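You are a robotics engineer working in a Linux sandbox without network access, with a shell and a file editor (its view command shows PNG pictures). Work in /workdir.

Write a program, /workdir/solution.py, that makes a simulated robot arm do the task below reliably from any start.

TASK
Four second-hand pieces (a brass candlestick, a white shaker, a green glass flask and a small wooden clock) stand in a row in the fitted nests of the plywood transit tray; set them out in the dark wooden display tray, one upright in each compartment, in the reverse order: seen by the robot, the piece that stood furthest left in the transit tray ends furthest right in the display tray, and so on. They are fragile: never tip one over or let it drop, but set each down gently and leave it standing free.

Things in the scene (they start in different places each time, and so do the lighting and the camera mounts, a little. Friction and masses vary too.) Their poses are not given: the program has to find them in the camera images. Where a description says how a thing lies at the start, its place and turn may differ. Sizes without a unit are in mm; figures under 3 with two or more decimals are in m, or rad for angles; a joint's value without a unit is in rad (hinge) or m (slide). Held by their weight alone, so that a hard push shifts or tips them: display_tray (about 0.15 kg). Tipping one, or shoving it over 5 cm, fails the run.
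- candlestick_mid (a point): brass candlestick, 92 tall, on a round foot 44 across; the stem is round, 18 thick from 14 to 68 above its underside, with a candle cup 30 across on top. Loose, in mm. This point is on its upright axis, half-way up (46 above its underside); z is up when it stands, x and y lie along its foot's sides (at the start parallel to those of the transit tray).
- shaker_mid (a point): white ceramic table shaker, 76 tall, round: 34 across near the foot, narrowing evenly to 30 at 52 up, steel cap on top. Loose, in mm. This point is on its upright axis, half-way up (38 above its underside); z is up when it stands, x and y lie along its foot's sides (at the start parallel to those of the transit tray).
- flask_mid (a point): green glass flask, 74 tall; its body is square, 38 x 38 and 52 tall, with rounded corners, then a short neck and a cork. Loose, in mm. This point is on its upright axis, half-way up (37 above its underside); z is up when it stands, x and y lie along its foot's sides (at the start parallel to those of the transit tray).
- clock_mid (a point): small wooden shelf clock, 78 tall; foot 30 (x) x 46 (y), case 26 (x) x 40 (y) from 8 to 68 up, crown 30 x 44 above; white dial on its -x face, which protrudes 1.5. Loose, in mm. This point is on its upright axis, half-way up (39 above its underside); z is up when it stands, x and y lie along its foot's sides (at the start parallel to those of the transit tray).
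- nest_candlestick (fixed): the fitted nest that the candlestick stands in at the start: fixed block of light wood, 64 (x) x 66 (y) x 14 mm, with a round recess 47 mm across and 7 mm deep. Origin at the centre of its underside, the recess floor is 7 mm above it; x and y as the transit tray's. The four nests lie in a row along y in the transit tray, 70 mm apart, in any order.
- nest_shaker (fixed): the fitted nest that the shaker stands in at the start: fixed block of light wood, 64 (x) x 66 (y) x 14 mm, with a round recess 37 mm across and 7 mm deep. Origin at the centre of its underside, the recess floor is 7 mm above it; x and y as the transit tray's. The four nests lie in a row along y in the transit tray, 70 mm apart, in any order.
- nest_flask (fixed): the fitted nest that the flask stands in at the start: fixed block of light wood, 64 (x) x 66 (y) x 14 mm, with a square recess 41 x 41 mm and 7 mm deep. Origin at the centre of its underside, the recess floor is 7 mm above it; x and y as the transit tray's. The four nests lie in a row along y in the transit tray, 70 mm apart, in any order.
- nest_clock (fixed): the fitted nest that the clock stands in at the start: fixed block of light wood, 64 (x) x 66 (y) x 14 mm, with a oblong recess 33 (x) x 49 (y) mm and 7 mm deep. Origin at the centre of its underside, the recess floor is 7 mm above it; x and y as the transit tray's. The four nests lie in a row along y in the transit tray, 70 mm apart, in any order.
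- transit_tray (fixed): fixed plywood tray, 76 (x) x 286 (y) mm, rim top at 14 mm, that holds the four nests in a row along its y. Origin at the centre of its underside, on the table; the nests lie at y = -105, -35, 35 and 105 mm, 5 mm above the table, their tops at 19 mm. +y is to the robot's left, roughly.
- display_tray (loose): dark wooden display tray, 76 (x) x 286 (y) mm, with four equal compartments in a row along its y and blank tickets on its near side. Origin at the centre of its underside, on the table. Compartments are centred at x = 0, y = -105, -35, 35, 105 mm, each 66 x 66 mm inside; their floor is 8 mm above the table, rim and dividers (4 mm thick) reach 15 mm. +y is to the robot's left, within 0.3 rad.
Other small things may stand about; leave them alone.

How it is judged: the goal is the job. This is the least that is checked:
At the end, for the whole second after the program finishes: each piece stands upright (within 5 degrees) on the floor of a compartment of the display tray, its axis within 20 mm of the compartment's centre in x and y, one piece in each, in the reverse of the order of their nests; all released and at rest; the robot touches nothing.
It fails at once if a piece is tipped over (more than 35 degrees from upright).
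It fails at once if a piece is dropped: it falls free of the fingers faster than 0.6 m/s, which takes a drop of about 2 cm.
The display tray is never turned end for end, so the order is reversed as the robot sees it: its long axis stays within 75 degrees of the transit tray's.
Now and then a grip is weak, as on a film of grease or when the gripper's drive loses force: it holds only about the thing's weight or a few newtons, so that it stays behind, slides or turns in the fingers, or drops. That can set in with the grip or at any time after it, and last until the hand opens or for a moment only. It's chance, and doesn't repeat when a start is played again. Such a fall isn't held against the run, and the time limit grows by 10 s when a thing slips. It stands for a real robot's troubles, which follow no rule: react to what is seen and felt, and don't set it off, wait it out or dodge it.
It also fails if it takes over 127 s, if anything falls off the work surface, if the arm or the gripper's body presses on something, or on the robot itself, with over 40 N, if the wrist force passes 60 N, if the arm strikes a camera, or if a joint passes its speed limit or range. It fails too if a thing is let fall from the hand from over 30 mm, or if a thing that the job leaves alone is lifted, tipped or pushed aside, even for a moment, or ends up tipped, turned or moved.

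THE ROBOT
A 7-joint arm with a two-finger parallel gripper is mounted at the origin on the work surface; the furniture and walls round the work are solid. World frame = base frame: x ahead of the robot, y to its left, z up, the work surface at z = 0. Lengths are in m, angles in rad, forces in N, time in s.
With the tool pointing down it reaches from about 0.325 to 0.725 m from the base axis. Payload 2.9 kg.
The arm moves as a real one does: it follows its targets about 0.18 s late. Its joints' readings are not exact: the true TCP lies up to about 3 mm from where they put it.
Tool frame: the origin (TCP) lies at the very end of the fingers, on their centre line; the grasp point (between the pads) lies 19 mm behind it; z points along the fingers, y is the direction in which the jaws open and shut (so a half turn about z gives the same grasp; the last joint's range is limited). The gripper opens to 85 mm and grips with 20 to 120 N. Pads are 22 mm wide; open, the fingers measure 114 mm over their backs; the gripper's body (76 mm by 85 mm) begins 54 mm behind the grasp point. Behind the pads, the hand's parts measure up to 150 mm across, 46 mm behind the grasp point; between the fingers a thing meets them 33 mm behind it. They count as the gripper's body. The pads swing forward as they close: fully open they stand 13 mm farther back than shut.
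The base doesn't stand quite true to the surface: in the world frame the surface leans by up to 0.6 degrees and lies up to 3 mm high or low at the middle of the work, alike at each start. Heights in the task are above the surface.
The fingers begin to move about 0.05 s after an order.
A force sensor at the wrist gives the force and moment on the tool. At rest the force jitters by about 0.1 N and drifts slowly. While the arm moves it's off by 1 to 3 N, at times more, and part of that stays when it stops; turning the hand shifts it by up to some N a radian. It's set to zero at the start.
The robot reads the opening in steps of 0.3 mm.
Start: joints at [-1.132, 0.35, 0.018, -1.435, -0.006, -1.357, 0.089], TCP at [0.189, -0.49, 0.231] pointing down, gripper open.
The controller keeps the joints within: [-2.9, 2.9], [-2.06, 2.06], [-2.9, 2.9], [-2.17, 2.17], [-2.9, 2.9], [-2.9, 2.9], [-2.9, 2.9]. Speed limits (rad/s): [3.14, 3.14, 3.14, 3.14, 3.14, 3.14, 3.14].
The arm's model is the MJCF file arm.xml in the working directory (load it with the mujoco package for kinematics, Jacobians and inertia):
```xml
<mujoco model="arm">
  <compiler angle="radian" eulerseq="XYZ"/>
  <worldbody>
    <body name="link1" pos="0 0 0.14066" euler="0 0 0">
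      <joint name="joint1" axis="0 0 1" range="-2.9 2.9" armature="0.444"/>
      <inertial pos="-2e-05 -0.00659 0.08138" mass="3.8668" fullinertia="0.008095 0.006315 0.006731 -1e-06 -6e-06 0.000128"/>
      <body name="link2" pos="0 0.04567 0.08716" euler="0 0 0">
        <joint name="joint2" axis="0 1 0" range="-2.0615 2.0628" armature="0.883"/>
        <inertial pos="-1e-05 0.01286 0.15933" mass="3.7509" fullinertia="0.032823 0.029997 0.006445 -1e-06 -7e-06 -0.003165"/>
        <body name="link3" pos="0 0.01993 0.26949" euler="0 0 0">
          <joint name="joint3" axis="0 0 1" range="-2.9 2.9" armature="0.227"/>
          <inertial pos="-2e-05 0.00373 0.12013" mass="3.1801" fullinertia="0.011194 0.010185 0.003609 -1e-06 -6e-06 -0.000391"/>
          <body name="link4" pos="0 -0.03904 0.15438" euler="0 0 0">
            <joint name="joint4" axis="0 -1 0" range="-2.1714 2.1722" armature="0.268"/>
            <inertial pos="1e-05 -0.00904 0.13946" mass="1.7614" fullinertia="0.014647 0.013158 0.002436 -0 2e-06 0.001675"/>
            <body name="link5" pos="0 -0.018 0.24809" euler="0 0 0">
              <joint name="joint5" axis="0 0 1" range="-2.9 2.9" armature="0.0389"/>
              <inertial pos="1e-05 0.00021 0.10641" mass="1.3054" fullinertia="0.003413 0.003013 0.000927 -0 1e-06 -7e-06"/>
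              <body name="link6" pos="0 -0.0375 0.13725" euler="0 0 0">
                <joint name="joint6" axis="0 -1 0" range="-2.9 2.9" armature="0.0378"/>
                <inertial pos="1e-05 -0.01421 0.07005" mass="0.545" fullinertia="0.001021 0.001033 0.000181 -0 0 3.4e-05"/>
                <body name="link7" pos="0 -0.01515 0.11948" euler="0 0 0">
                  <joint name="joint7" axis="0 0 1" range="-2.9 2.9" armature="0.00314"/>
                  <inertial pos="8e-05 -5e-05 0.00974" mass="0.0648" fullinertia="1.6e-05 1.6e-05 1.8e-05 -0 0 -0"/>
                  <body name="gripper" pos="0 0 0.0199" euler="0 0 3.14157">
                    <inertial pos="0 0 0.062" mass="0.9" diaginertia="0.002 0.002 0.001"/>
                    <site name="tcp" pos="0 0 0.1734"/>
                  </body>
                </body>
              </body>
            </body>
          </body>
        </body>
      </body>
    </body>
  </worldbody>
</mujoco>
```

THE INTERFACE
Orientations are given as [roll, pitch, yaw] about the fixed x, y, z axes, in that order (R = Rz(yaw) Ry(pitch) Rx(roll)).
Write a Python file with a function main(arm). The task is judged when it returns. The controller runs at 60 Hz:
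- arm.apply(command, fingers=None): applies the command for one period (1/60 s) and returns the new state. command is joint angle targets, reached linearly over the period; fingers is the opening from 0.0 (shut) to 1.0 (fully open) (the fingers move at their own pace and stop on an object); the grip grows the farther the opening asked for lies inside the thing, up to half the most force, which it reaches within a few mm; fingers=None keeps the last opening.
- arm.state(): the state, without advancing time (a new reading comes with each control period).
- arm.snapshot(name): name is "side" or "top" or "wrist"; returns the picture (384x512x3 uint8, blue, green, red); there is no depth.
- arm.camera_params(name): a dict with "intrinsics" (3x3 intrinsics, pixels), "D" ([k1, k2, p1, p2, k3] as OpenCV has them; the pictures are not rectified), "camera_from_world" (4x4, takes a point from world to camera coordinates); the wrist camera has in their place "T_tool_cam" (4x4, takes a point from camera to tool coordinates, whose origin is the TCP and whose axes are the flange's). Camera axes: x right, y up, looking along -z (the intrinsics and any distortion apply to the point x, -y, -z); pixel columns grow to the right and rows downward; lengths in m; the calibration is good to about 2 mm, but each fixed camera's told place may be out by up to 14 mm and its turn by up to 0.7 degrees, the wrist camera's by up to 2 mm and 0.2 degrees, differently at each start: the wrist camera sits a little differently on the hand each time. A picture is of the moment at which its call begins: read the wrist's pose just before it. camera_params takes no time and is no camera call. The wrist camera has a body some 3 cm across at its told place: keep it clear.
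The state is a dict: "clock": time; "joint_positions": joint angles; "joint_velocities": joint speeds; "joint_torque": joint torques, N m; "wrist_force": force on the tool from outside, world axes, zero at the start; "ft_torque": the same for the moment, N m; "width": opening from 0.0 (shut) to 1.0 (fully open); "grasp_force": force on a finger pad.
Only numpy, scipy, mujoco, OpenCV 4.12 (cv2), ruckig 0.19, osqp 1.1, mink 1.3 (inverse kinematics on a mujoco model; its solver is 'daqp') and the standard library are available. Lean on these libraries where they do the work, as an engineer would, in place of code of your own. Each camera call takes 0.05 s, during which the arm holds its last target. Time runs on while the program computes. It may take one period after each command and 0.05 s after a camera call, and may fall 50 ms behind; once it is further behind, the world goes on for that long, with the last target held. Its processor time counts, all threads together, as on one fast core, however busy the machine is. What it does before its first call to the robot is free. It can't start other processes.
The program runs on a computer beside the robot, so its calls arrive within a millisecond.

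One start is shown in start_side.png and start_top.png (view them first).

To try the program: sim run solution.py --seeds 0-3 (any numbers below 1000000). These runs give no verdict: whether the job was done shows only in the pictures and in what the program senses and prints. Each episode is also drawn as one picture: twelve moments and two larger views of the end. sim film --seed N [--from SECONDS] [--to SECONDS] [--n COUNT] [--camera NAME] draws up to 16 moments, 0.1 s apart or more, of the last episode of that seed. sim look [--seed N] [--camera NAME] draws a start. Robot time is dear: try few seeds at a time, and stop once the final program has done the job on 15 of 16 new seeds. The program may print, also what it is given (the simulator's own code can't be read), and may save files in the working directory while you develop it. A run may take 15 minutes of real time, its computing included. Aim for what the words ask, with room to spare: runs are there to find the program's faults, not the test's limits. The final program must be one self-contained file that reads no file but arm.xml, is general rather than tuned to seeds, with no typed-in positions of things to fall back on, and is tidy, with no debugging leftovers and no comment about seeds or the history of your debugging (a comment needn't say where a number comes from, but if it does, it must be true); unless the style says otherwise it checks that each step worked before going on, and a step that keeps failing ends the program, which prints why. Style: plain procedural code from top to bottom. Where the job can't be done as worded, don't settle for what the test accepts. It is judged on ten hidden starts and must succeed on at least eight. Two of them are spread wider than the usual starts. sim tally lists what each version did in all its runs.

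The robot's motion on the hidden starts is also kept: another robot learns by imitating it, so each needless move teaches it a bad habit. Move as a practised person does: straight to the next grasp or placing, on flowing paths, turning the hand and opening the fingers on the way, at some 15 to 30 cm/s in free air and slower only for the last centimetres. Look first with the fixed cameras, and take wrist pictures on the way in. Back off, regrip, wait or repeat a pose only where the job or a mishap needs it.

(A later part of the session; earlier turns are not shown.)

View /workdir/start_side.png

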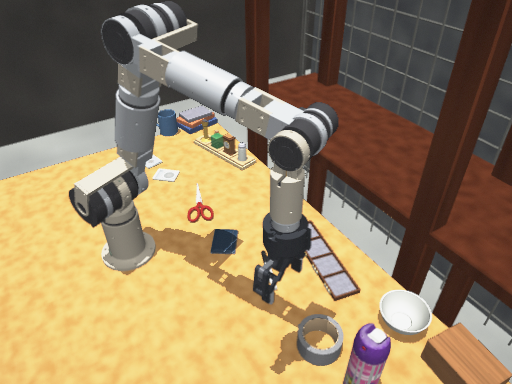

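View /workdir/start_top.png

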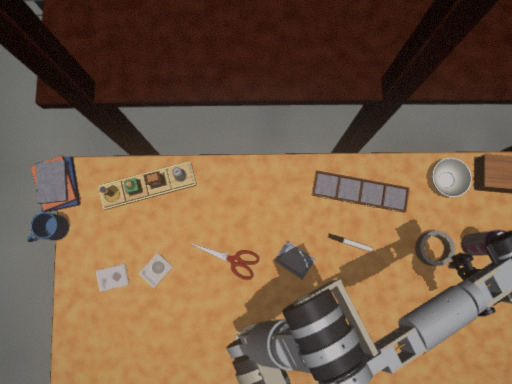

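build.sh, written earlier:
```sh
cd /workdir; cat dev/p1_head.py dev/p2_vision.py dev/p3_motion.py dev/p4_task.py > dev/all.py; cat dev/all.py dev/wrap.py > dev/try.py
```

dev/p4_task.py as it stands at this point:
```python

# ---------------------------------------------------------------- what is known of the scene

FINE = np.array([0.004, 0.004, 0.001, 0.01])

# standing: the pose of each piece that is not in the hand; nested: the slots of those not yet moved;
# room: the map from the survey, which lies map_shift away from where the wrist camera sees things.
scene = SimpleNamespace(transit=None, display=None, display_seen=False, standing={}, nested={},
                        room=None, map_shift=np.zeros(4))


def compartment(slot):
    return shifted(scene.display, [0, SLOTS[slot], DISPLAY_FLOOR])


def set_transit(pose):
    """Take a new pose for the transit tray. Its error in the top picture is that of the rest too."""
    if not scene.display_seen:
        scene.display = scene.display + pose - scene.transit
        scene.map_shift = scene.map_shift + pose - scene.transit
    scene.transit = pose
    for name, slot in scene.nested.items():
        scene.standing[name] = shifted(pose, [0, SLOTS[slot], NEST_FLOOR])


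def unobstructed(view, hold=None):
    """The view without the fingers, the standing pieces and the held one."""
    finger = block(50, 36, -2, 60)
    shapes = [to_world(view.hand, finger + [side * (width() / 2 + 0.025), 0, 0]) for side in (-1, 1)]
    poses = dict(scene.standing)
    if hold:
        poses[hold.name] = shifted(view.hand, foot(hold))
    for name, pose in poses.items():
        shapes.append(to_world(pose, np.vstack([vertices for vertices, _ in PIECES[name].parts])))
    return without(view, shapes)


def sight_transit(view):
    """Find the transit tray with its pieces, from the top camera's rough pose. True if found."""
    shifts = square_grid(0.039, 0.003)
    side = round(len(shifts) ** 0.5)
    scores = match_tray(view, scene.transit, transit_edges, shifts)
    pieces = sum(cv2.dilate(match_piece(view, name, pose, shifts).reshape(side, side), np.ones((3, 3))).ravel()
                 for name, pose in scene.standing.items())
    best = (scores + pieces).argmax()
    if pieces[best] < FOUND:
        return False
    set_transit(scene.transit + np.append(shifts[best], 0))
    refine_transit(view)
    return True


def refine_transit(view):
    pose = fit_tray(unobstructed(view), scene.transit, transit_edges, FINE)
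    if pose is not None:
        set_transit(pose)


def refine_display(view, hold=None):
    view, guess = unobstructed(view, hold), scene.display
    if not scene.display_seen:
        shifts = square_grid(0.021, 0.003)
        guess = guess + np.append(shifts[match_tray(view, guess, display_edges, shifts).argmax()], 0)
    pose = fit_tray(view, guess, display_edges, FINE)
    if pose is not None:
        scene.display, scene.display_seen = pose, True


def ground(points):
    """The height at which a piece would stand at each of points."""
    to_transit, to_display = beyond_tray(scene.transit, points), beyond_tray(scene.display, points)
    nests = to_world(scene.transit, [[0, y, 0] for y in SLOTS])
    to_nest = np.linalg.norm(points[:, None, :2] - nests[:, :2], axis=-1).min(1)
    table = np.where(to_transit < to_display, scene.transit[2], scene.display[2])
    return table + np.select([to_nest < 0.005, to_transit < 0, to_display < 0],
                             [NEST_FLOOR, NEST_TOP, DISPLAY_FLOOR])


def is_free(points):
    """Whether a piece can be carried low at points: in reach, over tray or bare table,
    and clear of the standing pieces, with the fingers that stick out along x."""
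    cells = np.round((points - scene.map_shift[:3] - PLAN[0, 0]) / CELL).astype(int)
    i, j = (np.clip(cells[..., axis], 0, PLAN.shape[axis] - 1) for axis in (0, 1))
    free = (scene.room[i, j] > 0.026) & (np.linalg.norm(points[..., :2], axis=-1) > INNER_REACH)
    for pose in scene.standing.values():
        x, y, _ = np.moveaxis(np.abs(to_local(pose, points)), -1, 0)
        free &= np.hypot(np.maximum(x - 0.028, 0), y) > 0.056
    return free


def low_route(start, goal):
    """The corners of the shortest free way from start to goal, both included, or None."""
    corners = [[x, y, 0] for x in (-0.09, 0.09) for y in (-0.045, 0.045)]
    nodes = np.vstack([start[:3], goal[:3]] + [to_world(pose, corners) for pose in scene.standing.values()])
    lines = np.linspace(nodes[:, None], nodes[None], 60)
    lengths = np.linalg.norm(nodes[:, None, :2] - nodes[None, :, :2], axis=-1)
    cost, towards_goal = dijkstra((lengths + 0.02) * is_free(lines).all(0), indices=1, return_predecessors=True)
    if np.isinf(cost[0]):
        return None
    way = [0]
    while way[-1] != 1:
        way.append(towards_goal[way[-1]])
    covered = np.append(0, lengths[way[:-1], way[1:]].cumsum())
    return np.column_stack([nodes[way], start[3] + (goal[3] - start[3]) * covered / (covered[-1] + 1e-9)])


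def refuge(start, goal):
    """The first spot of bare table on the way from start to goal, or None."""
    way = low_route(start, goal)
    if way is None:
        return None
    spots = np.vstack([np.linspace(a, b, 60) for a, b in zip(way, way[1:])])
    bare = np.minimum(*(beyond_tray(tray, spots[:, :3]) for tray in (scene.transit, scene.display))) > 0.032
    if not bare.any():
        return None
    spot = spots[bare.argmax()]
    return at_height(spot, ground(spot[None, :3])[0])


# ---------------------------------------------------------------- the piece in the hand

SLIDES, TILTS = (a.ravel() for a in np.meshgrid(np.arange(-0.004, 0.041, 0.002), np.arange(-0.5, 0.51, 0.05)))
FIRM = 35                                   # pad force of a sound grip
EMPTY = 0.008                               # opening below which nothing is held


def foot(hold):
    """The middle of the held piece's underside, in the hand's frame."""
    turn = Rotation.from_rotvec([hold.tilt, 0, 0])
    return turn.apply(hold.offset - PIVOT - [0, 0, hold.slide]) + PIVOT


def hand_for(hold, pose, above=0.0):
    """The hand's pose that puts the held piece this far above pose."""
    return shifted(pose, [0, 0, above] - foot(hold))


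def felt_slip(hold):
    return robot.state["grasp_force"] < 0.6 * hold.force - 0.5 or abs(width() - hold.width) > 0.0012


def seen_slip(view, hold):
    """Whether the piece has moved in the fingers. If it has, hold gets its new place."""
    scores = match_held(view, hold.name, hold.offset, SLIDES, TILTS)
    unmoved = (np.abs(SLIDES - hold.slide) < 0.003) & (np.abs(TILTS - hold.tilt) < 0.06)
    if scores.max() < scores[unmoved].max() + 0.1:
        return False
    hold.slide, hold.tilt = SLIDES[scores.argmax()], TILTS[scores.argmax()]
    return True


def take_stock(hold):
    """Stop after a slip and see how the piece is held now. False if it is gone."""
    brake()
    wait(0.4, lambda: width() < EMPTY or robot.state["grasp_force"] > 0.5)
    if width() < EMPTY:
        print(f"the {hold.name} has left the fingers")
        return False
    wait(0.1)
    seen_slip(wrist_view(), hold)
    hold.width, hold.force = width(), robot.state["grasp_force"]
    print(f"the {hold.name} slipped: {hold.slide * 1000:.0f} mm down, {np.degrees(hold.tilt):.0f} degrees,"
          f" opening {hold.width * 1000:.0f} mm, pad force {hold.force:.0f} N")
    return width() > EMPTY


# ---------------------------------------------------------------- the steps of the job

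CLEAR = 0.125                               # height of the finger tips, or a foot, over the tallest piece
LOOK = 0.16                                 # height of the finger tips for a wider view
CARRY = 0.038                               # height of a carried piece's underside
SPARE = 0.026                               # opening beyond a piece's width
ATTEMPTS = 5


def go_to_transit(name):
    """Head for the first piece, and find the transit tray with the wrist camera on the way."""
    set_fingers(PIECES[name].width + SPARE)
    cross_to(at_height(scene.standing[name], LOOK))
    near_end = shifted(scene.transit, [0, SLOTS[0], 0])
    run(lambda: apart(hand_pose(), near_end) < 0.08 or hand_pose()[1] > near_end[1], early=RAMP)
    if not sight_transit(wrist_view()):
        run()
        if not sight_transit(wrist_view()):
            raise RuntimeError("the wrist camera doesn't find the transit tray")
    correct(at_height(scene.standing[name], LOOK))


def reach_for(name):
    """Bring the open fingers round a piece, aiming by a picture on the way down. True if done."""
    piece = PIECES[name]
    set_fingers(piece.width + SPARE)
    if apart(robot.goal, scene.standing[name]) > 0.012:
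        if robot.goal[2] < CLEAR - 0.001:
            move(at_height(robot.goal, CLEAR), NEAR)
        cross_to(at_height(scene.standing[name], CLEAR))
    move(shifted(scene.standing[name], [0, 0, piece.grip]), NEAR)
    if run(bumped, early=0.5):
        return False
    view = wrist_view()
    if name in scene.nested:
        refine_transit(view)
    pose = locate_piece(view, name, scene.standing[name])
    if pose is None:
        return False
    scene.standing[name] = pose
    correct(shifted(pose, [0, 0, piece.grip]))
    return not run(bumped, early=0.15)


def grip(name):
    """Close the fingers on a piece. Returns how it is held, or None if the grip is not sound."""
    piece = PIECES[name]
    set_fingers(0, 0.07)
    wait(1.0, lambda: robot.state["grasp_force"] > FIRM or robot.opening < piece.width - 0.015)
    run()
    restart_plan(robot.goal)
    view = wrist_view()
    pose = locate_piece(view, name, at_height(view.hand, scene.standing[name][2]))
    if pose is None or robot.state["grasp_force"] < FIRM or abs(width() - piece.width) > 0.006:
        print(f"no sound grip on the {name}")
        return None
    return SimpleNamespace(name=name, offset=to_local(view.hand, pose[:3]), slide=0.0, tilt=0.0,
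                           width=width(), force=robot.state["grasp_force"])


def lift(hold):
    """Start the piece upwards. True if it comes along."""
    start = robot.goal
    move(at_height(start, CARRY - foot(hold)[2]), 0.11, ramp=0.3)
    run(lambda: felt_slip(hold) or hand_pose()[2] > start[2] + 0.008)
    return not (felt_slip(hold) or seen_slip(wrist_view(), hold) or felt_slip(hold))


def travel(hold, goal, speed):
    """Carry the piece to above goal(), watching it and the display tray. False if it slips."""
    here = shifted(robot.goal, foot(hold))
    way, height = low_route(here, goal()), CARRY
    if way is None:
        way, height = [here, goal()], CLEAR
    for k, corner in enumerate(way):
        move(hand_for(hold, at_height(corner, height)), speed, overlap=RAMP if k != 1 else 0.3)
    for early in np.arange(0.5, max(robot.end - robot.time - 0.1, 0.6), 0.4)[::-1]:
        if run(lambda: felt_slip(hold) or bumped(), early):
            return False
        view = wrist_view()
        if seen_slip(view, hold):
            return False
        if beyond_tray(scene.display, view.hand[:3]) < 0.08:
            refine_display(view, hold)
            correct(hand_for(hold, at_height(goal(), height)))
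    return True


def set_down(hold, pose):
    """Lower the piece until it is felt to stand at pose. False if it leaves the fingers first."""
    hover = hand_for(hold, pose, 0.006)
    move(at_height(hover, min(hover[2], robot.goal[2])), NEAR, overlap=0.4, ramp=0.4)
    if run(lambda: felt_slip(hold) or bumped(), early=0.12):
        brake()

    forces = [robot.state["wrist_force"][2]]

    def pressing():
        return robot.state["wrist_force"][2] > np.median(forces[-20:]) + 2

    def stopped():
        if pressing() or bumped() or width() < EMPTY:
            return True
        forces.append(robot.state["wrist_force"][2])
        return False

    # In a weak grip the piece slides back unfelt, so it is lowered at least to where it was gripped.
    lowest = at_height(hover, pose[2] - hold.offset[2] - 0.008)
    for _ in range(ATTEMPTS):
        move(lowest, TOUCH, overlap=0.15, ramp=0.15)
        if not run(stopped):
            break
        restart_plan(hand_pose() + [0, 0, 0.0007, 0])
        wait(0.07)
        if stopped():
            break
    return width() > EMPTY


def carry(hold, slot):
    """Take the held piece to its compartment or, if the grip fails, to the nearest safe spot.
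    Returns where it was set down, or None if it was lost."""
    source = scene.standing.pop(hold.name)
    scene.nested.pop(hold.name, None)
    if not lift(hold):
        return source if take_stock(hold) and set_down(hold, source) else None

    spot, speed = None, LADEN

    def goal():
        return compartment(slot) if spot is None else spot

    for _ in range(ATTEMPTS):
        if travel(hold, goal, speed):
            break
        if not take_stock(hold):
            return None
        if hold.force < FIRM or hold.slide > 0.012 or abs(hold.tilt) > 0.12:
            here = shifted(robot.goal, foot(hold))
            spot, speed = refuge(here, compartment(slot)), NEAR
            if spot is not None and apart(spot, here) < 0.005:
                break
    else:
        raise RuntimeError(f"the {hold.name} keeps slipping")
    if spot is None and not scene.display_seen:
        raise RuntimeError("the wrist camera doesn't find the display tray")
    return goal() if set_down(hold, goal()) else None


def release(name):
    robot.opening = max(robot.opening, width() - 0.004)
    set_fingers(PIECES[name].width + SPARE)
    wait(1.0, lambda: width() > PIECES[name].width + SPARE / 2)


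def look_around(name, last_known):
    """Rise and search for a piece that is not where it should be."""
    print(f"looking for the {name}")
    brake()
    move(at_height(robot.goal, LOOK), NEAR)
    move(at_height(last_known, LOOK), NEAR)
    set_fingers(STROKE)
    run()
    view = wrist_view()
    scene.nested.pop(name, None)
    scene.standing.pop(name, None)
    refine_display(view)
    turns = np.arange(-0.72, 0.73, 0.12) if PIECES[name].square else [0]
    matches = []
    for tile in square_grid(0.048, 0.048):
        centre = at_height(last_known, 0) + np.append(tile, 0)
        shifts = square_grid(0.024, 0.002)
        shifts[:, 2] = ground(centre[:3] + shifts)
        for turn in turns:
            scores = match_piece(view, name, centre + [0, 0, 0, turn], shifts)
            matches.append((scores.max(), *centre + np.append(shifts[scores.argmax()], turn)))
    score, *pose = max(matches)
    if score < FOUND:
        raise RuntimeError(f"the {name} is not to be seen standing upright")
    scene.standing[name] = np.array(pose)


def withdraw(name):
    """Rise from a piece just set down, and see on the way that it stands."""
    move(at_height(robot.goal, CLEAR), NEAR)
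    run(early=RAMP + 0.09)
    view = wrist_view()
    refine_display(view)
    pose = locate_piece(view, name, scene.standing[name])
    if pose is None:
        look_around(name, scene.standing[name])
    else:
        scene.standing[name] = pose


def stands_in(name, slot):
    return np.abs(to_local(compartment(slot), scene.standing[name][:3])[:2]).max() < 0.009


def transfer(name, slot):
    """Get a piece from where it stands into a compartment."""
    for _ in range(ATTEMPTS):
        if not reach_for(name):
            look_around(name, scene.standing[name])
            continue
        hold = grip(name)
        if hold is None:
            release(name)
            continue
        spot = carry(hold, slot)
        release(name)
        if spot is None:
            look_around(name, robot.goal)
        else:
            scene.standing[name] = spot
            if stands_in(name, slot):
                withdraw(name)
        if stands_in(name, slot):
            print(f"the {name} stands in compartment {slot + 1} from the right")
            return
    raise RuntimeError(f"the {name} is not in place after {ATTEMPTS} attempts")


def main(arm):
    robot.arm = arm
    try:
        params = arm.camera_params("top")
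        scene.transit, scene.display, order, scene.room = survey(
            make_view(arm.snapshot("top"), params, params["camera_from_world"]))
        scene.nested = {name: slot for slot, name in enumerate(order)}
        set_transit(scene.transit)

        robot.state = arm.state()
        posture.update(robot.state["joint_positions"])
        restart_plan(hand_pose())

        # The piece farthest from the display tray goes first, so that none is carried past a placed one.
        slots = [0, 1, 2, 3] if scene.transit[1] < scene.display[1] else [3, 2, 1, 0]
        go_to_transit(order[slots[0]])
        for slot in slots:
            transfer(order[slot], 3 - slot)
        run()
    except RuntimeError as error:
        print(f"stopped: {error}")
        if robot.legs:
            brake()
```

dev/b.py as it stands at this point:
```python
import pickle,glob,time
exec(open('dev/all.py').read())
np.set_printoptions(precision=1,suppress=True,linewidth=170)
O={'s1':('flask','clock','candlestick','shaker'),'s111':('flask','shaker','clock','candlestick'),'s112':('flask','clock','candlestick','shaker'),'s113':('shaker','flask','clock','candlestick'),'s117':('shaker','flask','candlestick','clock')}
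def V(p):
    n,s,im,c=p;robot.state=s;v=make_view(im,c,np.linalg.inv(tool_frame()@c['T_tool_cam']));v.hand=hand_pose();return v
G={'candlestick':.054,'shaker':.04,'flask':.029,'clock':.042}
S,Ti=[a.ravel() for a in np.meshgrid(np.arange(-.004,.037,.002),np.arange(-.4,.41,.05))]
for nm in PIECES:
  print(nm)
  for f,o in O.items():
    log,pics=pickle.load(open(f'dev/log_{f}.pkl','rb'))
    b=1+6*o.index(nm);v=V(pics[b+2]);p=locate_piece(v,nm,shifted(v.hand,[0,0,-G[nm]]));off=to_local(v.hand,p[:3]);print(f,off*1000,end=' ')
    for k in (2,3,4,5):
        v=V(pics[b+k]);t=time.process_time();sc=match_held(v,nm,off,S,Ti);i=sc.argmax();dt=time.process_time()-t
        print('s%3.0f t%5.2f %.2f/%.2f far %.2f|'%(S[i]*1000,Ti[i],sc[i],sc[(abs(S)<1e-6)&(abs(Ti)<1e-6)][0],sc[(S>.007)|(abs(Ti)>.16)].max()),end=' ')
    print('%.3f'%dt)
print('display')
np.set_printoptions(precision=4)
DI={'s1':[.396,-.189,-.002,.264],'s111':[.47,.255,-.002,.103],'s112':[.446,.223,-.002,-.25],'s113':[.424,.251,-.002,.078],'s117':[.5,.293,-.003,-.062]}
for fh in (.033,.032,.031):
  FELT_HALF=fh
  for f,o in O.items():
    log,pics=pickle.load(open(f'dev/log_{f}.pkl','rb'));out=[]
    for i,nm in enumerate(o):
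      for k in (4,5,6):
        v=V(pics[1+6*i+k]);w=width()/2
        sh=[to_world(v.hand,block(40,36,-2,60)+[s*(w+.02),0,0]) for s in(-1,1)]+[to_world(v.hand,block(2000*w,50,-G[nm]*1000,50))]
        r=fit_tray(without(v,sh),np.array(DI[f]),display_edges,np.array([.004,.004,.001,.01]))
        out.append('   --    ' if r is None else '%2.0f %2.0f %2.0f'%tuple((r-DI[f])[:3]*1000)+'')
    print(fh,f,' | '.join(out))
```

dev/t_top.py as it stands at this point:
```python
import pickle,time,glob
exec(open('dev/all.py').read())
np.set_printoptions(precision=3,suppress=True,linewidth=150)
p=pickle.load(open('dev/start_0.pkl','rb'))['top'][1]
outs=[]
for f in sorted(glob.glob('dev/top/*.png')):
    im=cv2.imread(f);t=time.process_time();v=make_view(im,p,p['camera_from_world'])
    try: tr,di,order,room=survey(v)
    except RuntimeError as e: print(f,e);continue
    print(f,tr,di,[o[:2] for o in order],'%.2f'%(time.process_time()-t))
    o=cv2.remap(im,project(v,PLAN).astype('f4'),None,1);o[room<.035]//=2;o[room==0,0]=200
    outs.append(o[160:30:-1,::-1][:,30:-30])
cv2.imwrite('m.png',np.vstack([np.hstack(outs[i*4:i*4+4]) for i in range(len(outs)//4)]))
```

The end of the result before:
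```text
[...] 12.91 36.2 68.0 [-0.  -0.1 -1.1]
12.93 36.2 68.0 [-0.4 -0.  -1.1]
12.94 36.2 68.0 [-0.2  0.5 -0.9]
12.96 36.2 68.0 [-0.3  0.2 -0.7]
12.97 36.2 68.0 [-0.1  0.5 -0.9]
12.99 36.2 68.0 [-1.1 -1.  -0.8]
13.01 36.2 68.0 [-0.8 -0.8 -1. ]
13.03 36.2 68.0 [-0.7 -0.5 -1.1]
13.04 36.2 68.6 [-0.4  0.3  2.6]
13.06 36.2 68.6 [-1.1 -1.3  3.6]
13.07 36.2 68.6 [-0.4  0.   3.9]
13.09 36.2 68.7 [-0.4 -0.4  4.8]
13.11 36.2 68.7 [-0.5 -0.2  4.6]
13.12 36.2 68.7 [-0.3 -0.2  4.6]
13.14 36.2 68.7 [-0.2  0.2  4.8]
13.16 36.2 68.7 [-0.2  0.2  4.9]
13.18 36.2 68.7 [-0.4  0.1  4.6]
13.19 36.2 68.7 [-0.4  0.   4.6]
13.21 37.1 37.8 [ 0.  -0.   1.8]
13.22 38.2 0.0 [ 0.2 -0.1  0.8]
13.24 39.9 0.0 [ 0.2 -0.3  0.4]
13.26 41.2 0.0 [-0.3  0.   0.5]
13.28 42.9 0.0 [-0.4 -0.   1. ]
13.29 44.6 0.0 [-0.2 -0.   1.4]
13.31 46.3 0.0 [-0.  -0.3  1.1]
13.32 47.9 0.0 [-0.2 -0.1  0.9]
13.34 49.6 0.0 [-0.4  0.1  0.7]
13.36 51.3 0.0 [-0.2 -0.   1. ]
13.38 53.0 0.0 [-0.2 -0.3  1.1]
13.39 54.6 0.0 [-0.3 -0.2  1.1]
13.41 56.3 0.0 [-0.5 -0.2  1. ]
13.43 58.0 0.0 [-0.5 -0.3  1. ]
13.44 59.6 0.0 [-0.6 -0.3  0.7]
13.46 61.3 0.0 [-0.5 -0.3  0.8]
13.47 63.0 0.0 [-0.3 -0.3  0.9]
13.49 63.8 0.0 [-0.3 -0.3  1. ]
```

```bash
cd /workdir; python - <<'E'
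exec(open('dev/sub.py').read())
sub('dev/p4_task.py',('''            if spot is not None and apart(spot, here) < 0.005:
                break
''','''            if spot is not None and apart(spot, here) < 0.005:
                if here[2] < spot[2] + 0.005:
                    hold.tilt = 0.0         # it leans on its foot, and comes upright as the hand moves over that
                break
'''),(".max() < 0.009",".max() < 0.01"))
E
sh dev/build.sh; cp dev/all.py solution.py
mkdir -p dev/top_old; mv dev/top/* dev/top_old; for s in $(seq 300 379); do f=$(sim look --seed $s --camera top | awk '{print $2}'); mv $f dev/top/$s.png; done
cat > dev/f.py <<'E'
import pickle,glob
exec(open('dev/all.py').read())
rng=np.random.default_rng(0);bad=0
for i in range(60000):
    restart_plan(np.zeros(4))
    d=rng.normal(size=4)*10.**rng.uniform(-12,0,4)*(rng.random(4)>.2) if i%2 else rng.normal(size=4)*10**rng.uniform(-4,-.3)
    try:
        move(d,rng.choice([FAST,LADEN,NEAR,TOUCH,.08,.11]),ramp=rng.choice([.15,.25,.3,.4,.45]))
        assert np.abs(robot.goal-d).max()<1e-6
        if i%5==0:
            v=planned(rng.uniform(0,robot.end))[1];r=ruckig.InputParameter(4);r.control_interface=ruckig.ControlInterface.Velocity;r.current_velocity=list(v);r.max_acceleration=[2,2,2,8];r.max_jerk=[40,40,40,160];add_leg(r,0)
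    except Exception as e:
        bad+=1
        if bad<4: print(d,repr(e)[:200])
print('bad',bad)
p=pickle.load(open('dev/start_0.pkl','rb'))['top'][1];outs=[]
for f in sorted(glob.glob('dev/top/*.png')):
    im=cv2.imread(f);v=make_view(im,p,p['camera_from_world'])
    try: tr,di,order,room=survey(v)
    except RuntimeError as e: print(f,e);outs.append(im[145:245,50:450]);continue
    for pose,c in((tr,(255,0,0)),(di,(0,255,0))):
        cv2.polylines(im,[(project(v,to_world(pose,np.array([[1,1,1],[1,-1,1],[-1,-1,1],[-1,1,1]])*[.038,.143,.014]))*16).astype('i4')],True,c,1,cv2.LINE_AA,4)
    for k,n in enumerate(order): cv2.putText(im,n[:2],tuple(project(v,to_world(tr,[-.075,SLOTS[k]+.025,0])).astype(int)),0,.4,(0,0,0))
    outs.append(im[145:245,50:450])
cv2.imwrite('m.png',np.vstack([np.hstack(outs[i*5:i*5+5]) for i in range(16)]))
E
python dev/f.py
```

View /workdir/m.png

```text
bad 0
```

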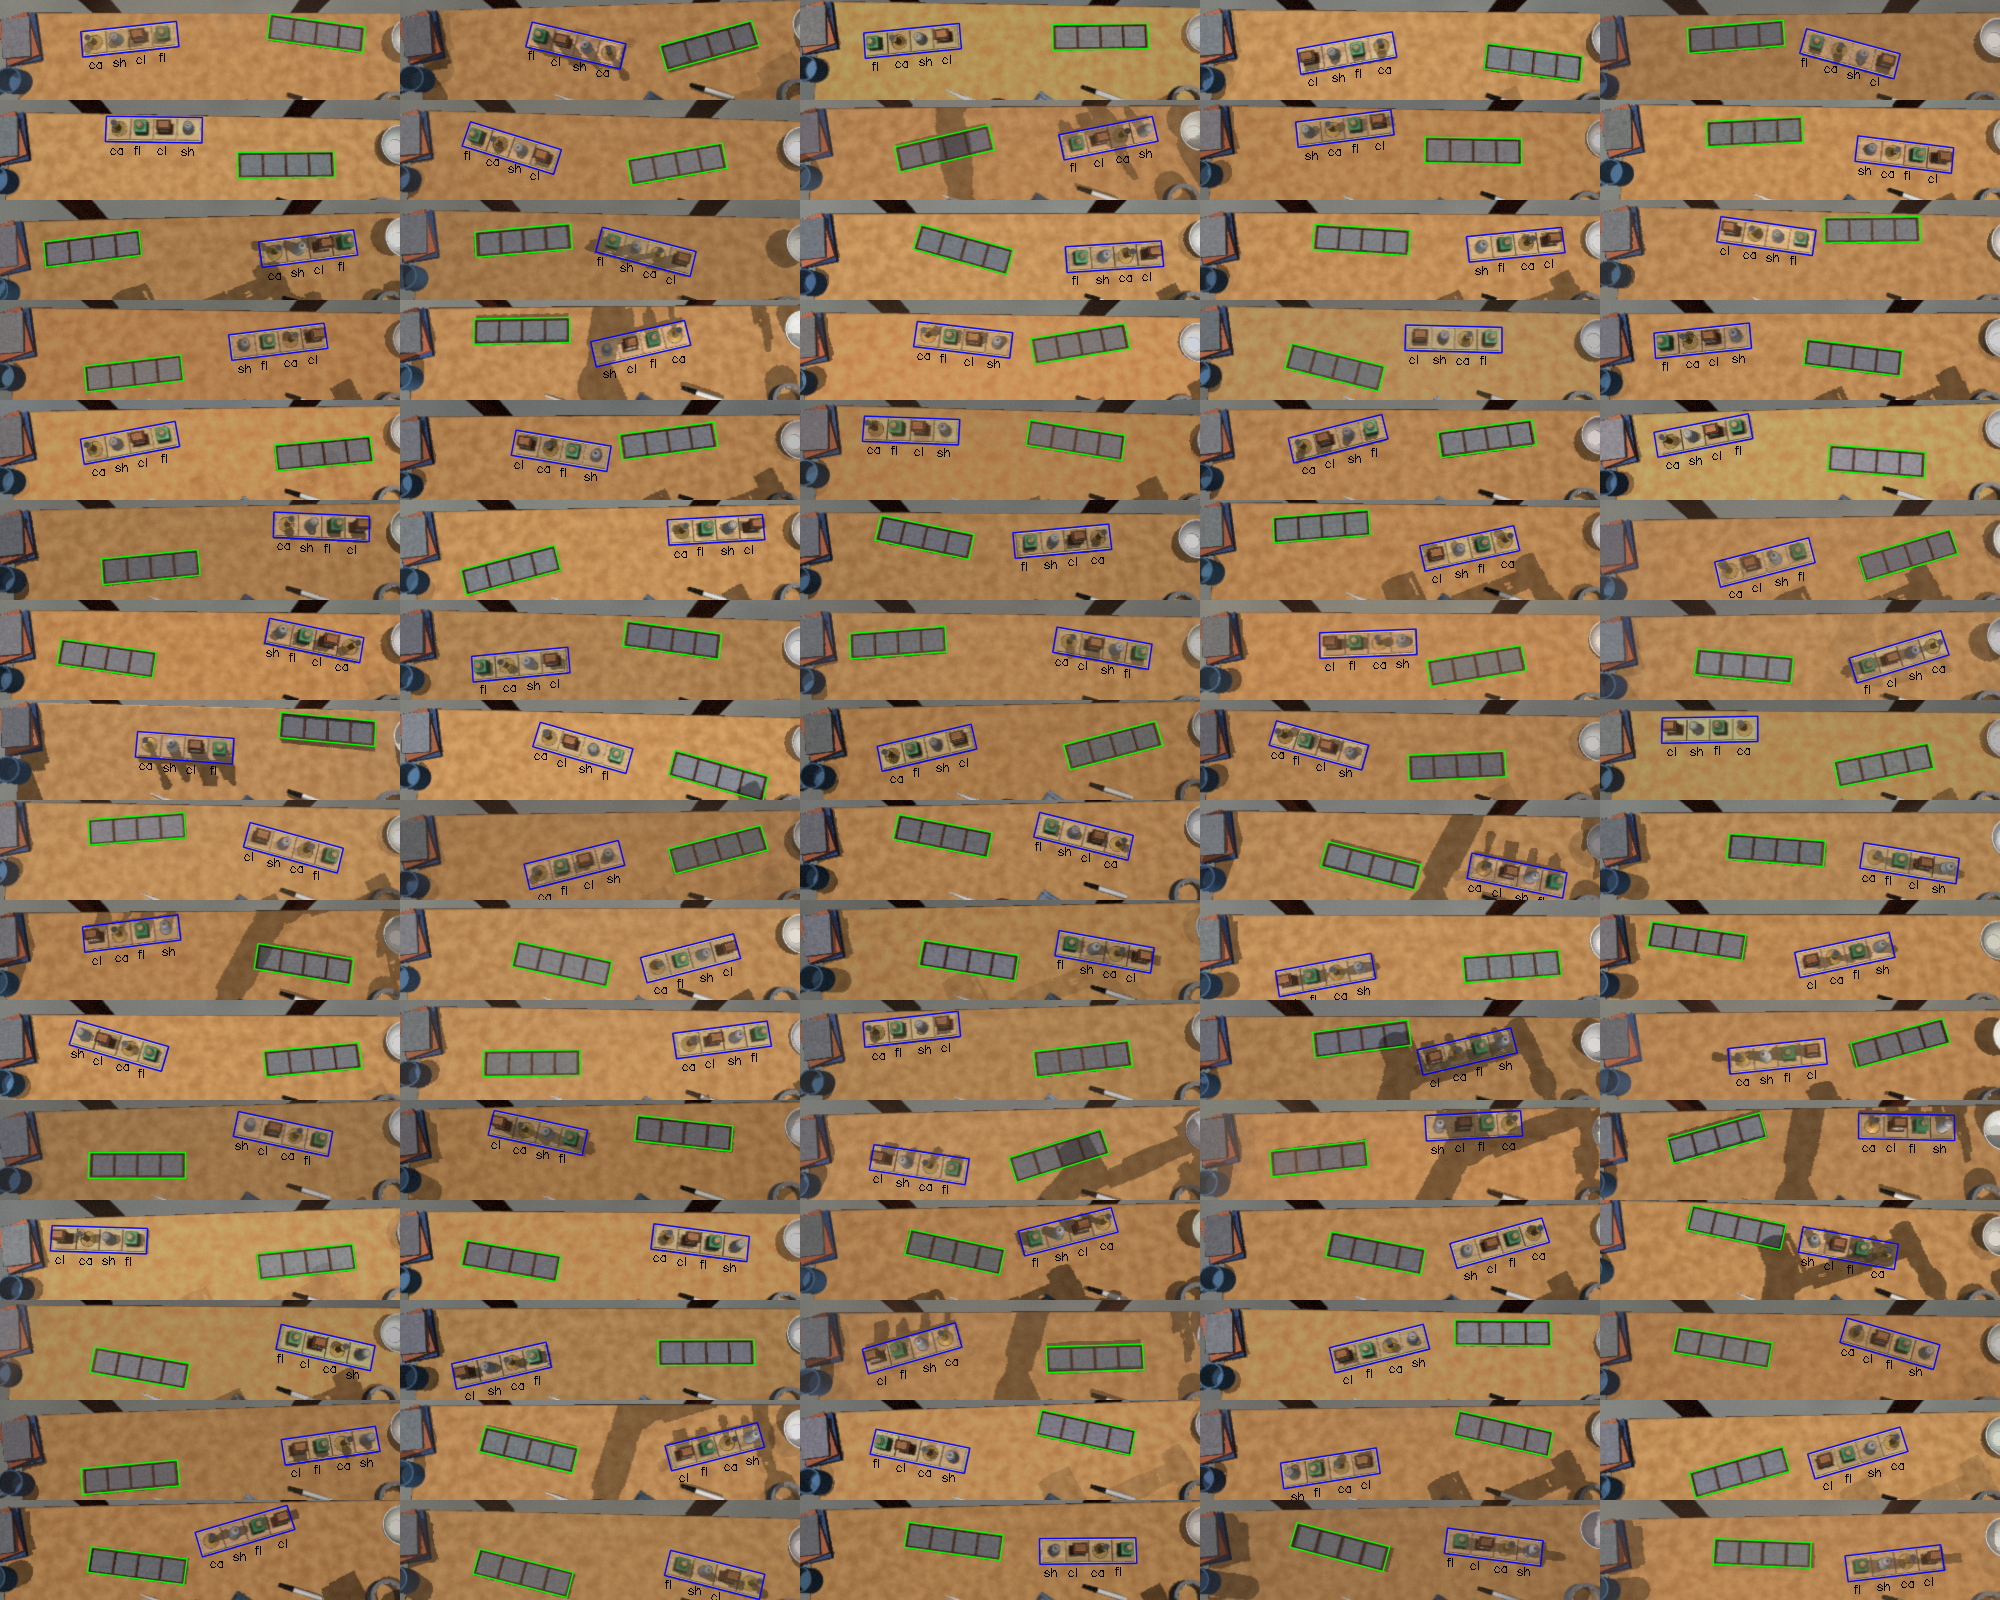

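```bash
cd /workdir; sim run dev/try.py --seeds 353,364,302,336
```

```bash
cd /workdir; awk 'length>118{print FILENAME": "FNR": "length}' solution.py; wc -l solution.py; sed -n '/what is known/,$p' solution.py
```

```text
seed 353: ran (27.9 s, 0.23 s of it while the program computed)
  peaks (forces smoothed over 0.04 s; joint_speed as a share of its limit): {'wrist_N': 8.02, 'joint_speed': 0.5}
  printed:
    the shaker stands in compartment 4 from the right
    the flask stands in compartment 3 from the right
    the candlestick stands in compartment 2 from the right
    the clock stands in compartment 1 from the right
    offsets mm {'sh': [1.0, 103.0], 'fl': [1.0, 34.0], 'ca': [-0.0, -34.0], 'cl': [1.0, -105.0]}
    /workdir/dev/log_218944423.pkl
seed 364: ran (28.7 s, 0.23 s of it while the program computed)
  peaks (forces smoothed over 0.04 s; joint_speed as a share of its limit): {'wrist_N': 11.48, 'joint_speed': 0.32}
  printed:
    the candlestick stands in compartment 4 from the right
    the flask stands in compartment 3 from the right
    the clock stands in compartment 2 from the right
    the shaker stands in compartment 1 from the right
    offsets mm {'ca': [4.0, 104.0], 'fl': [2.0, 38.0], 'cl': [1.0, -30.0], 'sh': [1.0, -109.0]}
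    /workdir/dev/log_218967646.pkl
seed 302: ran (36.88 s, 0.38 s of it while the program computed)
  peaks (forces smoothed over 0.04 s; joint_speed as a share of its limit): {'wrist_N': 8.49, 'joint_speed': 0.27}
  printed:
    the flask stands in compartment 1 from the right
    the candlestick stands in compartment 2 from the right
    the shaker stands in compartment 3 from the right
    the clock stands in compartment 4 from the right
    offsets mm {'fl': [-2.0, -104.0], 'ca': [-1.0, -34.0], 'sh': [-1.0, 34.0], 'cl': [-0.0, 105.0]}
    /workdir/dev/log_218958583.pkl
seed 336: ran (34.84 s, 0.39 s of it while the program computed)
  peaks (forces smoothed over 0.04 s; joint_speed as a share of its limit): {'wrist_N': 9.02, 'joint_speed': 0.49}
  printed:
    the candlestick slipped: 0 mm down, 0 degrees, opening 25 mm, pad force 59 N
    the candlestick slipped: -4 mm down, -0 degrees, opening 26 mm, pad force 59 N
    the candlestick stands in compartment 1 from the right
    the clock stands in compartment 2 from the right
    the shaker stands in compartment 3 from the right
    the flask stands in compartment 4 from the right
    offsets mm {'ca': [-3.0, -104.0], 'cl': [-1.0, -33.0], 'sh': [-0.0, 34.0], 'fl': [1.0, 103.0]}
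    /workdir/dev/log_218964939.pkl
seed 302 drawn, picture: /workdir/pics/film_29_302.png
seed 336 drawn, picture: /workdir/pics/film_29_336.png
seed 353 drawn, picture: /workdir/pics/film_29_353.png
seed 364 drawn, picture: /workdir/pics/film_29_364.png
4 run
```

```text
948 solution.py
# ---------------------------------------------------------------- what is known of the scene

FINE = np.array([0.004, 0.004, 0.001, 0.01])

# standing: the pose of each piece that is not in the hand; nested: the slots of those not yet moved;
# room: the map from the survey, which lies map_shift away from where the wrist camera sees things.
scene = SimpleNamespace(transit=None, display=None, display_seen=False, standing={}, nested={},
                        room=None, map_shift=np.zeros(4))


def compartment(slot):
    return shifted(scene.display, [0, SLOTS[slot], DISPLAY_FLOOR])


def set_transit(pose):
    """Take a new pose for the transit tray. Its error in the top picture is that of the rest too."""
    if not scene.display_seen:
        scene.display = scene.display + pose - scene.transit
        scene.map_shift = scene.map_shift + pose - scene.transit
    scene.transit = pose
    for name, slot in scene.nested.items():
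        scene.standing[name] = shifted(pose, [0, SLOTS[slot], NEST_FLOOR])


def unobstructed(view, hold=None):
    """The view without the fingers, the standing pieces and the held one."""
    finger = block(50, 36, -2, 60)
    shapes = [to_world(view.hand, finger + [side * (width() / 2 + 0.025), 0, 0]) for side in (-1, 1)]
    poses = dict(scene.standing)
    if hold:
        poses[hold.name] = shifted(view.hand, foot(hold))
    for name, pose in poses.items():
        shapes.append(to_world(pose, np.vstack([vertices for vertices, _ in PIECES[name].parts])))
    return without(view, shapes)


def sight_transit(view):
    """Find the transit tray with its pieces, from the top camera's rough pose. True if found."""
    shifts = square_grid(0.039, 0.003)
    side = round(len(shifts) ** 0.5)
    scores = match_tray(view, scene.transit, transit_edges, shifts)
    pieces = sum(cv2.dilate(match_piece(view, name, pose, shifts).reshape(side, side), np.ones((3, 3))).ravel()
                 for name, pose in scene.standing.items())
    best = (scores + pieces).argmax()
    if pieces[best] < FOUND:
        return False
    set_transit(scene.transit + np.append(shifts[best], 0))
    refine_transit(view)
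    return True


def refine_transit(view):
    pose = fit_tray(unobstructed(view), scene.transit, transit_edges, FINE)
    if pose is not None:
        set_transit(pose)


def refine_display(view, hold=None):
    view, guess = unobstructed(view, hold), scene.display
    if not scene.display_seen:
        shifts = square_grid(0.021, 0.003)
        guess = guess + np.append(shifts[match_tray(view, guess, display_edges, shifts).argmax()], 0)
    pose = fit_tray(view, guess, display_edges, FINE)
    if pose is not None:
        scene.display, scene.display_seen = pose, True


def ground(points):
    """The height at which a piece would stand at each of points."""
    to_transit, to_display = beyond_tray(scene.transit, points), beyond_tray(scene.display, points)
    nests = to_world(scene.transit, [[0, y, 0] for y in SLOTS])
    to_nest = np.linalg.norm(points[:, None, :2] - nests[:, :2], axis=-1).min(1)
    table = np.where(to_transit < to_display, scene.transit[2], scene.display[2])
    return table + np.select([to_nest < 0.005, to_transit < 0, to_display < 0],
                             [NEST_FLOOR, NEST_TOP, DISPLAY_FLOOR])


def is_free(points):
    """Whether a piece can be carried low at points: in reach, over tray or bare table,
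    and clear of the standing pieces, with the fingers that stick out along x."""
    cells = np.round((points - scene.map_shift[:3] - PLAN[0, 0]) / CELL).astype(int)
    i, j = (np.clip(cells[..., axis], 0, PLAN.shape[axis] - 1) for axis in (0, 1))
    free = (scene.room[i, j] > 0.026) & (np.linalg.norm(points[..., :2], axis=-1) > INNER_REACH)
    for pose in scene.standing.values():
        x, y, _ = np.moveaxis(np.abs(to_local(pose, points)), -1, 0)
        free &= np.hypot(np.maximum(x - 0.028, 0), y) > 0.056
    return free


def low_route(start, goal):
    """The corners of the shortest free way from start to goal, both included, or None."""
    corners = [[x, y, 0] for x in (-0.09, 0.09) for y in (-0.045, 0.045)]
    nodes = np.vstack([start[:3], goal[:3]] + [to_world(pose, corners) for pose in scene.standing.values()])
    lines = np.linspace(nodes[:, None], nodes[None], 60)
    lengths = np.linalg.norm(nodes[:, None, :2] - nodes[None, :, :2], axis=-1)
    cost, towards_goal = dijkstra((lengths + 0.02) * is_free(lines).all(0), indices=1, return_predecessors=True)
    if np.isinf(cost[0]):
        return None
    way = [0]
    while way[-1] != 1:
        way.append(towards_goal[way[-1]])
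    covered = np.append(0, lengths[way[:-1], way[1:]].cumsum())
    return np.column_stack([nodes[way], start[3] + (goal[3] - start[3]) * covered / (covered[-1] + 1e-9)])


def refuge(start, goal):
    """The first spot of bare table on the way from start to goal, or None."""
    way = low_route(start, goal)
    if way is None:
        return None
    spots = np.vstack([np.linspace(a, b, 60) for a, b in zip(way, way[1:])])
    bare = np.minimum(*(beyond_tray(tray, spots[:, :3]) for tray in (scene.transit, scene.display))) > 0.032
    if not bare.any():
        return None
    spot = spots[bare.argmax()]
    return at_height(spot, ground(spot[None, :3])[0])


# ---------------------------------------------------------------- the piece in the hand

SLIDES, TILTS = (a.ravel() for a in np.meshgrid(np.arange(-0.004, 0.041, 0.002), np.arange(-0.5, 0.51, 0.05)))
FIRM = 35                                   # pad force of a sound grip
EMPTY = 0.008                               # opening below which nothing is held


def foot(hold):
    """The middle of the held piece's underside, in the hand's frame."""
    turn = Rotation.from_rotvec([hold.tilt, 0, 0])
    return turn.apply(hold.offset - PIVOT - [0, 0, hold.slide]) + PIVOT


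def hand_for(hold, pose, above=0.0):
    """The hand's pose that puts the held piece this far above pose."""
    return shifted(pose, [0, 0, above] - foot(hold))


def felt_slip(hold):
    return robot.state["grasp_force"] < 0.6 * hold.force - 0.5 or abs(width() - hold.width) > 0.0012


def seen_slip(view, hold):
    """Whether the piece has moved in the fingers. If it has, hold gets its new place."""
    scores = match_held(view, hold.name, hold.offset, SLIDES, TILTS)
    unmoved = (np.abs(SLIDES - hold.slide) < 0.003) & (np.abs(TILTS - hold.tilt) < 0.06)
    if scores.max() < scores[unmoved].max() + 0.1:
        return False
    hold.slide, hold.tilt = SLIDES[scores.argmax()], TILTS[scores.argmax()]
    return True


def take_stock(hold):
    """Stop after a slip and see how the piece is held now. False if it is gone."""
    brake()
    wait(0.4, lambda: width() < EMPTY or robot.state["grasp_force"] > 0.5)
    if width() < EMPTY:
        print(f"the {hold.name} has left the fingers")
        return False
    wait(0.1)
    seen_slip(wrist_view(), hold)
    hold.width, hold.force = width(), robot.state["grasp_force"]
    print(f"the {hold.name} slipped: {hold.slide * 1000:.0f} mm down, {np.degrees(hold.tilt):.0f} degrees,"
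          f" opening {hold.width * 1000:.0f} mm, pad force {hold.force:.0f} N")
    return width() > EMPTY


# ---------------------------------------------------------------- the steps of the job

CLEAR = 0.125                               # height of the finger tips, or a foot, over the tallest piece
LOOK = 0.16                                 # height of the finger tips for a wider view
CARRY = 0.038                               # height of a carried piece's underside
SPARE = 0.026                               # opening beyond a piece's width
ATTEMPTS = 5


def go_to_transit(name):
    """Head for the first piece, and find the transit tray with the wrist camera on the way."""
    set_fingers(PIECES[name].width + SPARE)
    cross_to(at_height(scene.standing[name], LOOK))
    near_end = shifted(scene.transit, [0, SLOTS[0], 0])
    run(lambda: apart(hand_pose(), near_end) < 0.08 or hand_pose()[1] > near_end[1], early=RAMP)
    if not sight_transit(wrist_view()):
        run()
        if not sight_transit(wrist_view()):
            raise RuntimeError("the wrist camera doesn't find the transit tray")
    correct(at_height(scene.standing[name], LOOK))


def reach_for(name):
    """Bring the open fingers round a piece, aiming by a picture on the way down. True if done."""
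    piece = PIECES[name]
    set_fingers(piece.width + SPARE)
    if apart(robot.goal, scene.standing[name]) > 0.012:
        if robot.goal[2] < CLEAR - 0.001:
            move(at_height(robot.goal, CLEAR), NEAR)
        cross_to(at_height(scene.standing[name], CLEAR))
    move(shifted(scene.standing[name], [0, 0, piece.grip]), NEAR)
    if run(bumped, early=0.5):
        return False
    view = wrist_view()
    if name in scene.nested:
        refine_transit(view)
    pose = locate_piece(view, name, scene.standing[name])
    if pose is None:
        return False
    scene.standing[name] = pose
    correct(shifted(pose, [0, 0, piece.grip]))
    return not run(bumped, early=0.15)


def grip(name):
    """Close the fingers on a piece. Returns how it is held, or None if the grip is not sound."""
    piece = PIECES[name]
    set_fingers(0, 0.07)
    wait(1.0, lambda: robot.state["grasp_force"] > FIRM or robot.opening < piece.width - 0.015)
    run()
    restart_plan(robot.goal)
    view = wrist_view()
    pose = locate_piece(view, name, at_height(view.hand, scene.standing[name][2]))
    if pose is None or robot.state["grasp_force"] < FIRM or abs(width() - piece.width) > 0.006:
        print(f"no sound grip on the {name}")
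        return None
    return SimpleNamespace(name=name, offset=to_local(view.hand, pose[:3]), slide=0.0, tilt=0.0,
                           width=width(), force=robot.state["grasp_force"])


def lift(hold):
    """Start the piece upwards. True if it comes along."""
    start = robot.goal
    move(at_height(start, CARRY - foot(hold)[2]), 0.11, ramp=0.3)
    run(lambda: felt_slip(hold) or hand_pose()[2] > start[2] + 0.008)
    return not (felt_slip(hold) or seen_slip(wrist_view(), hold) or felt_slip(hold))


def travel(hold, goal, speed):
    """Carry the piece to above goal(), watching it and the display tray. False if it slips."""
    here = shifted(robot.goal, foot(hold))
    way, height = low_route(here, goal()), CARRY
    if way is None:
        way, height = [here, goal()], CLEAR
    for k, corner in enumerate(way):
        move(hand_for(hold, at_height(corner, height)), speed, overlap=RAMP if k != 1 else 0.3)
    for early in np.arange(0.5, max(robot.end - robot.time - 0.1, 0.6), 0.4)[::-1]:
        if run(lambda: felt_slip(hold) or bumped(), early):
            return False
        view = wrist_view()
        if seen_slip(view, hold):
            return False
        if beyond_tray(scene.display, view.hand[:3]) < 0.08:
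            refine_display(view, hold)
            correct(hand_for(hold, at_height(goal(), height)))
    return True


def set_down(hold, pose):
    """Lower the piece until it is felt to stand at pose. False if it leaves the fingers first."""
    hover = hand_for(hold, pose, 0.006)
    move(at_height(hover, min(hover[2], robot.goal[2])), NEAR, overlap=0.4, ramp=0.4)
    if run(lambda: felt_slip(hold) or bumped(), early=0.12):
        brake()

    forces = [robot.state["wrist_force"][2]]

    def pressing():
        return robot.state["wrist_force"][2] > np.median(forces[-20:]) + 2

    def stopped():
        if pressing() or bumped() or width() < EMPTY:
            return True
        forces.append(robot.state["wrist_force"][2])
        return False

    # In a weak grip the piece slides back unfelt, so it is lowered at least to where it was gripped.
    lowest = at_height(hover, pose[2] - hold.offset[2] - 0.008)
    for _ in range(ATTEMPTS):
        move(lowest, TOUCH, overlap=0.15, ramp=0.15)
        if not run(stopped):
            break
        restart_plan(hand_pose() + [0, 0, 0.0007, 0])
        wait(0.07)
        if stopped():
            break
    return width() > EMPTY


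def carry(hold, slot):
    """Take the held piece to its compartment or, if the grip fails, to the nearest safe spot.
    Returns where it was set down, or None if it was lost."""
    source = scene.standing.pop(hold.name)
    scene.nested.pop(hold.name, None)
    if not lift(hold):
        return source if take_stock(hold) and set_down(hold, source) else None

    spot, speed = None, LADEN

    def goal():
        return compartment(slot) if spot is None else spot

    for _ in range(ATTEMPTS):
        if travel(hold, goal, speed):
            break
        if not take_stock(hold):
            return None
        if hold.force < FIRM or hold.slide > 0.012 or abs(hold.tilt) > 0.12:
            here = shifted(robot.goal, foot(hold))
            spot, speed = refuge(here, compartment(slot)), NEAR
            if spot is not None and apart(spot, here) < 0.005:
                if here[2] < spot[2] + 0.005:
                    hold.tilt = 0.0         # it leans on its foot, and comes upright as the hand moves over that
                break
    else:
        raise RuntimeError(f"the {hold.name} keeps slipping")
    if spot is None and not scene.display_seen:
        raise RuntimeError("the wrist camera doesn't find the display tray")
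    return goal() if set_down(hold, goal()) else None


def release(name):
    robot.opening = max(robot.opening, width() - 0.004)
    set_fingers(PIECES[name].width + SPARE)
    wait(1.0, lambda: width() > PIECES[name].width + SPARE / 2)


def look_around(name, last_known):
    """Rise and search for a piece that is not where it should be."""
    print(f"looking for the {name}")
    brake()
    move(at_height(robot.goal, LOOK), NEAR)
    move(at_height(last_known, LOOK), NEAR)
    set_fingers(STROKE)
    run()
    view = wrist_view()
    scene.nested.pop(name, None)
    scene.standing.pop(name, None)
    refine_display(view)
    turns = np.arange(-0.72, 0.73, 0.12) if PIECES[name].square else [0]
    matches = []
    for tile in square_grid(0.048, 0.048):
        centre = at_height(last_known, 0) + np.append(tile, 0)
        shifts = square_grid(0.024, 0.002)
        shifts[:, 2] = ground(centre[:3] + shifts)
        for turn in turns:
            scores = match_piece(view, name, centre + [0, 0, 0, turn], shifts)
            matches.append((scores.max(), *centre + np.append(shifts[scores.argmax()], turn)))
    score, *pose = max(matches)
    if score < FOUND:
        raise RuntimeError(f"the {name} is not to be seen standing upright")
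    scene.standing[name] = np.array(pose)


def withdraw(name):
    """Rise from a piece just set down, and see on the way that it stands."""
    move(at_height(robot.goal, CLEAR), NEAR)
    run(early=RAMP + 0.09)
    view = wrist_view()
    refine_display(view)
    pose = locate_piece(view, name, scene.standing[name])
    if pose is None:
        look_around(name, scene.standing[name])
    else:
        scene.standing[name] = pose


def stands_in(name, slot):
    return np.abs(to_local(compartment(slot), scene.standing[name][:3])[:2]).max() < 0.01


def transfer(name, slot):
    """Get a piece from where it stands into a compartment."""
    for _ in range(ATTEMPTS):
        if not reach_for(name):
            look_around(name, scene.standing[name])
            continue
        hold = grip(name)
        if hold is None:
            release(name)
            continue
        spot = carry(hold, slot)
        release(name)
        if spot is None:
            look_around(name, robot.goal)
        else:
            scene.standing[name] = spot
            if stands_in(name, slot):
                withdraw(name)
        if stands_in(name, slot):
            print(f"the {name} stands in compartment {slot + 1} from the right")
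            return
    raise RuntimeError(f"the {name} is not in place after {ATTEMPTS} attempts")


def main(arm):
    robot.arm = arm
    try:
        params = arm.camera_params("top")
        scene.transit, scene.display, order, scene.room = survey(
            make_view(arm.snapshot("top"), params, params["camera_from_world"]))
        scene.nested = {name: slot for slot, name in enumerate(order)}
        set_transit(scene.transit)

        robot.state = arm.state()
        posture.update(robot.state["joint_positions"])
        restart_plan(hand_pose())

        # The piece farthest from the display tray goes first, so that none is carried past a placed one.
        slots = [0, 1, 2, 3] if scene.transit[1] < scene.display[1] else [3, 2, 1, 0]
        go_to_transit(order[slots[0]])
        for slot in slots:
            transfer(order[slot], 3 - slot)
        run()
    except RuntimeError as error:
        print(f"stopped: {error}")
        if robot.legs:
            brake()
```

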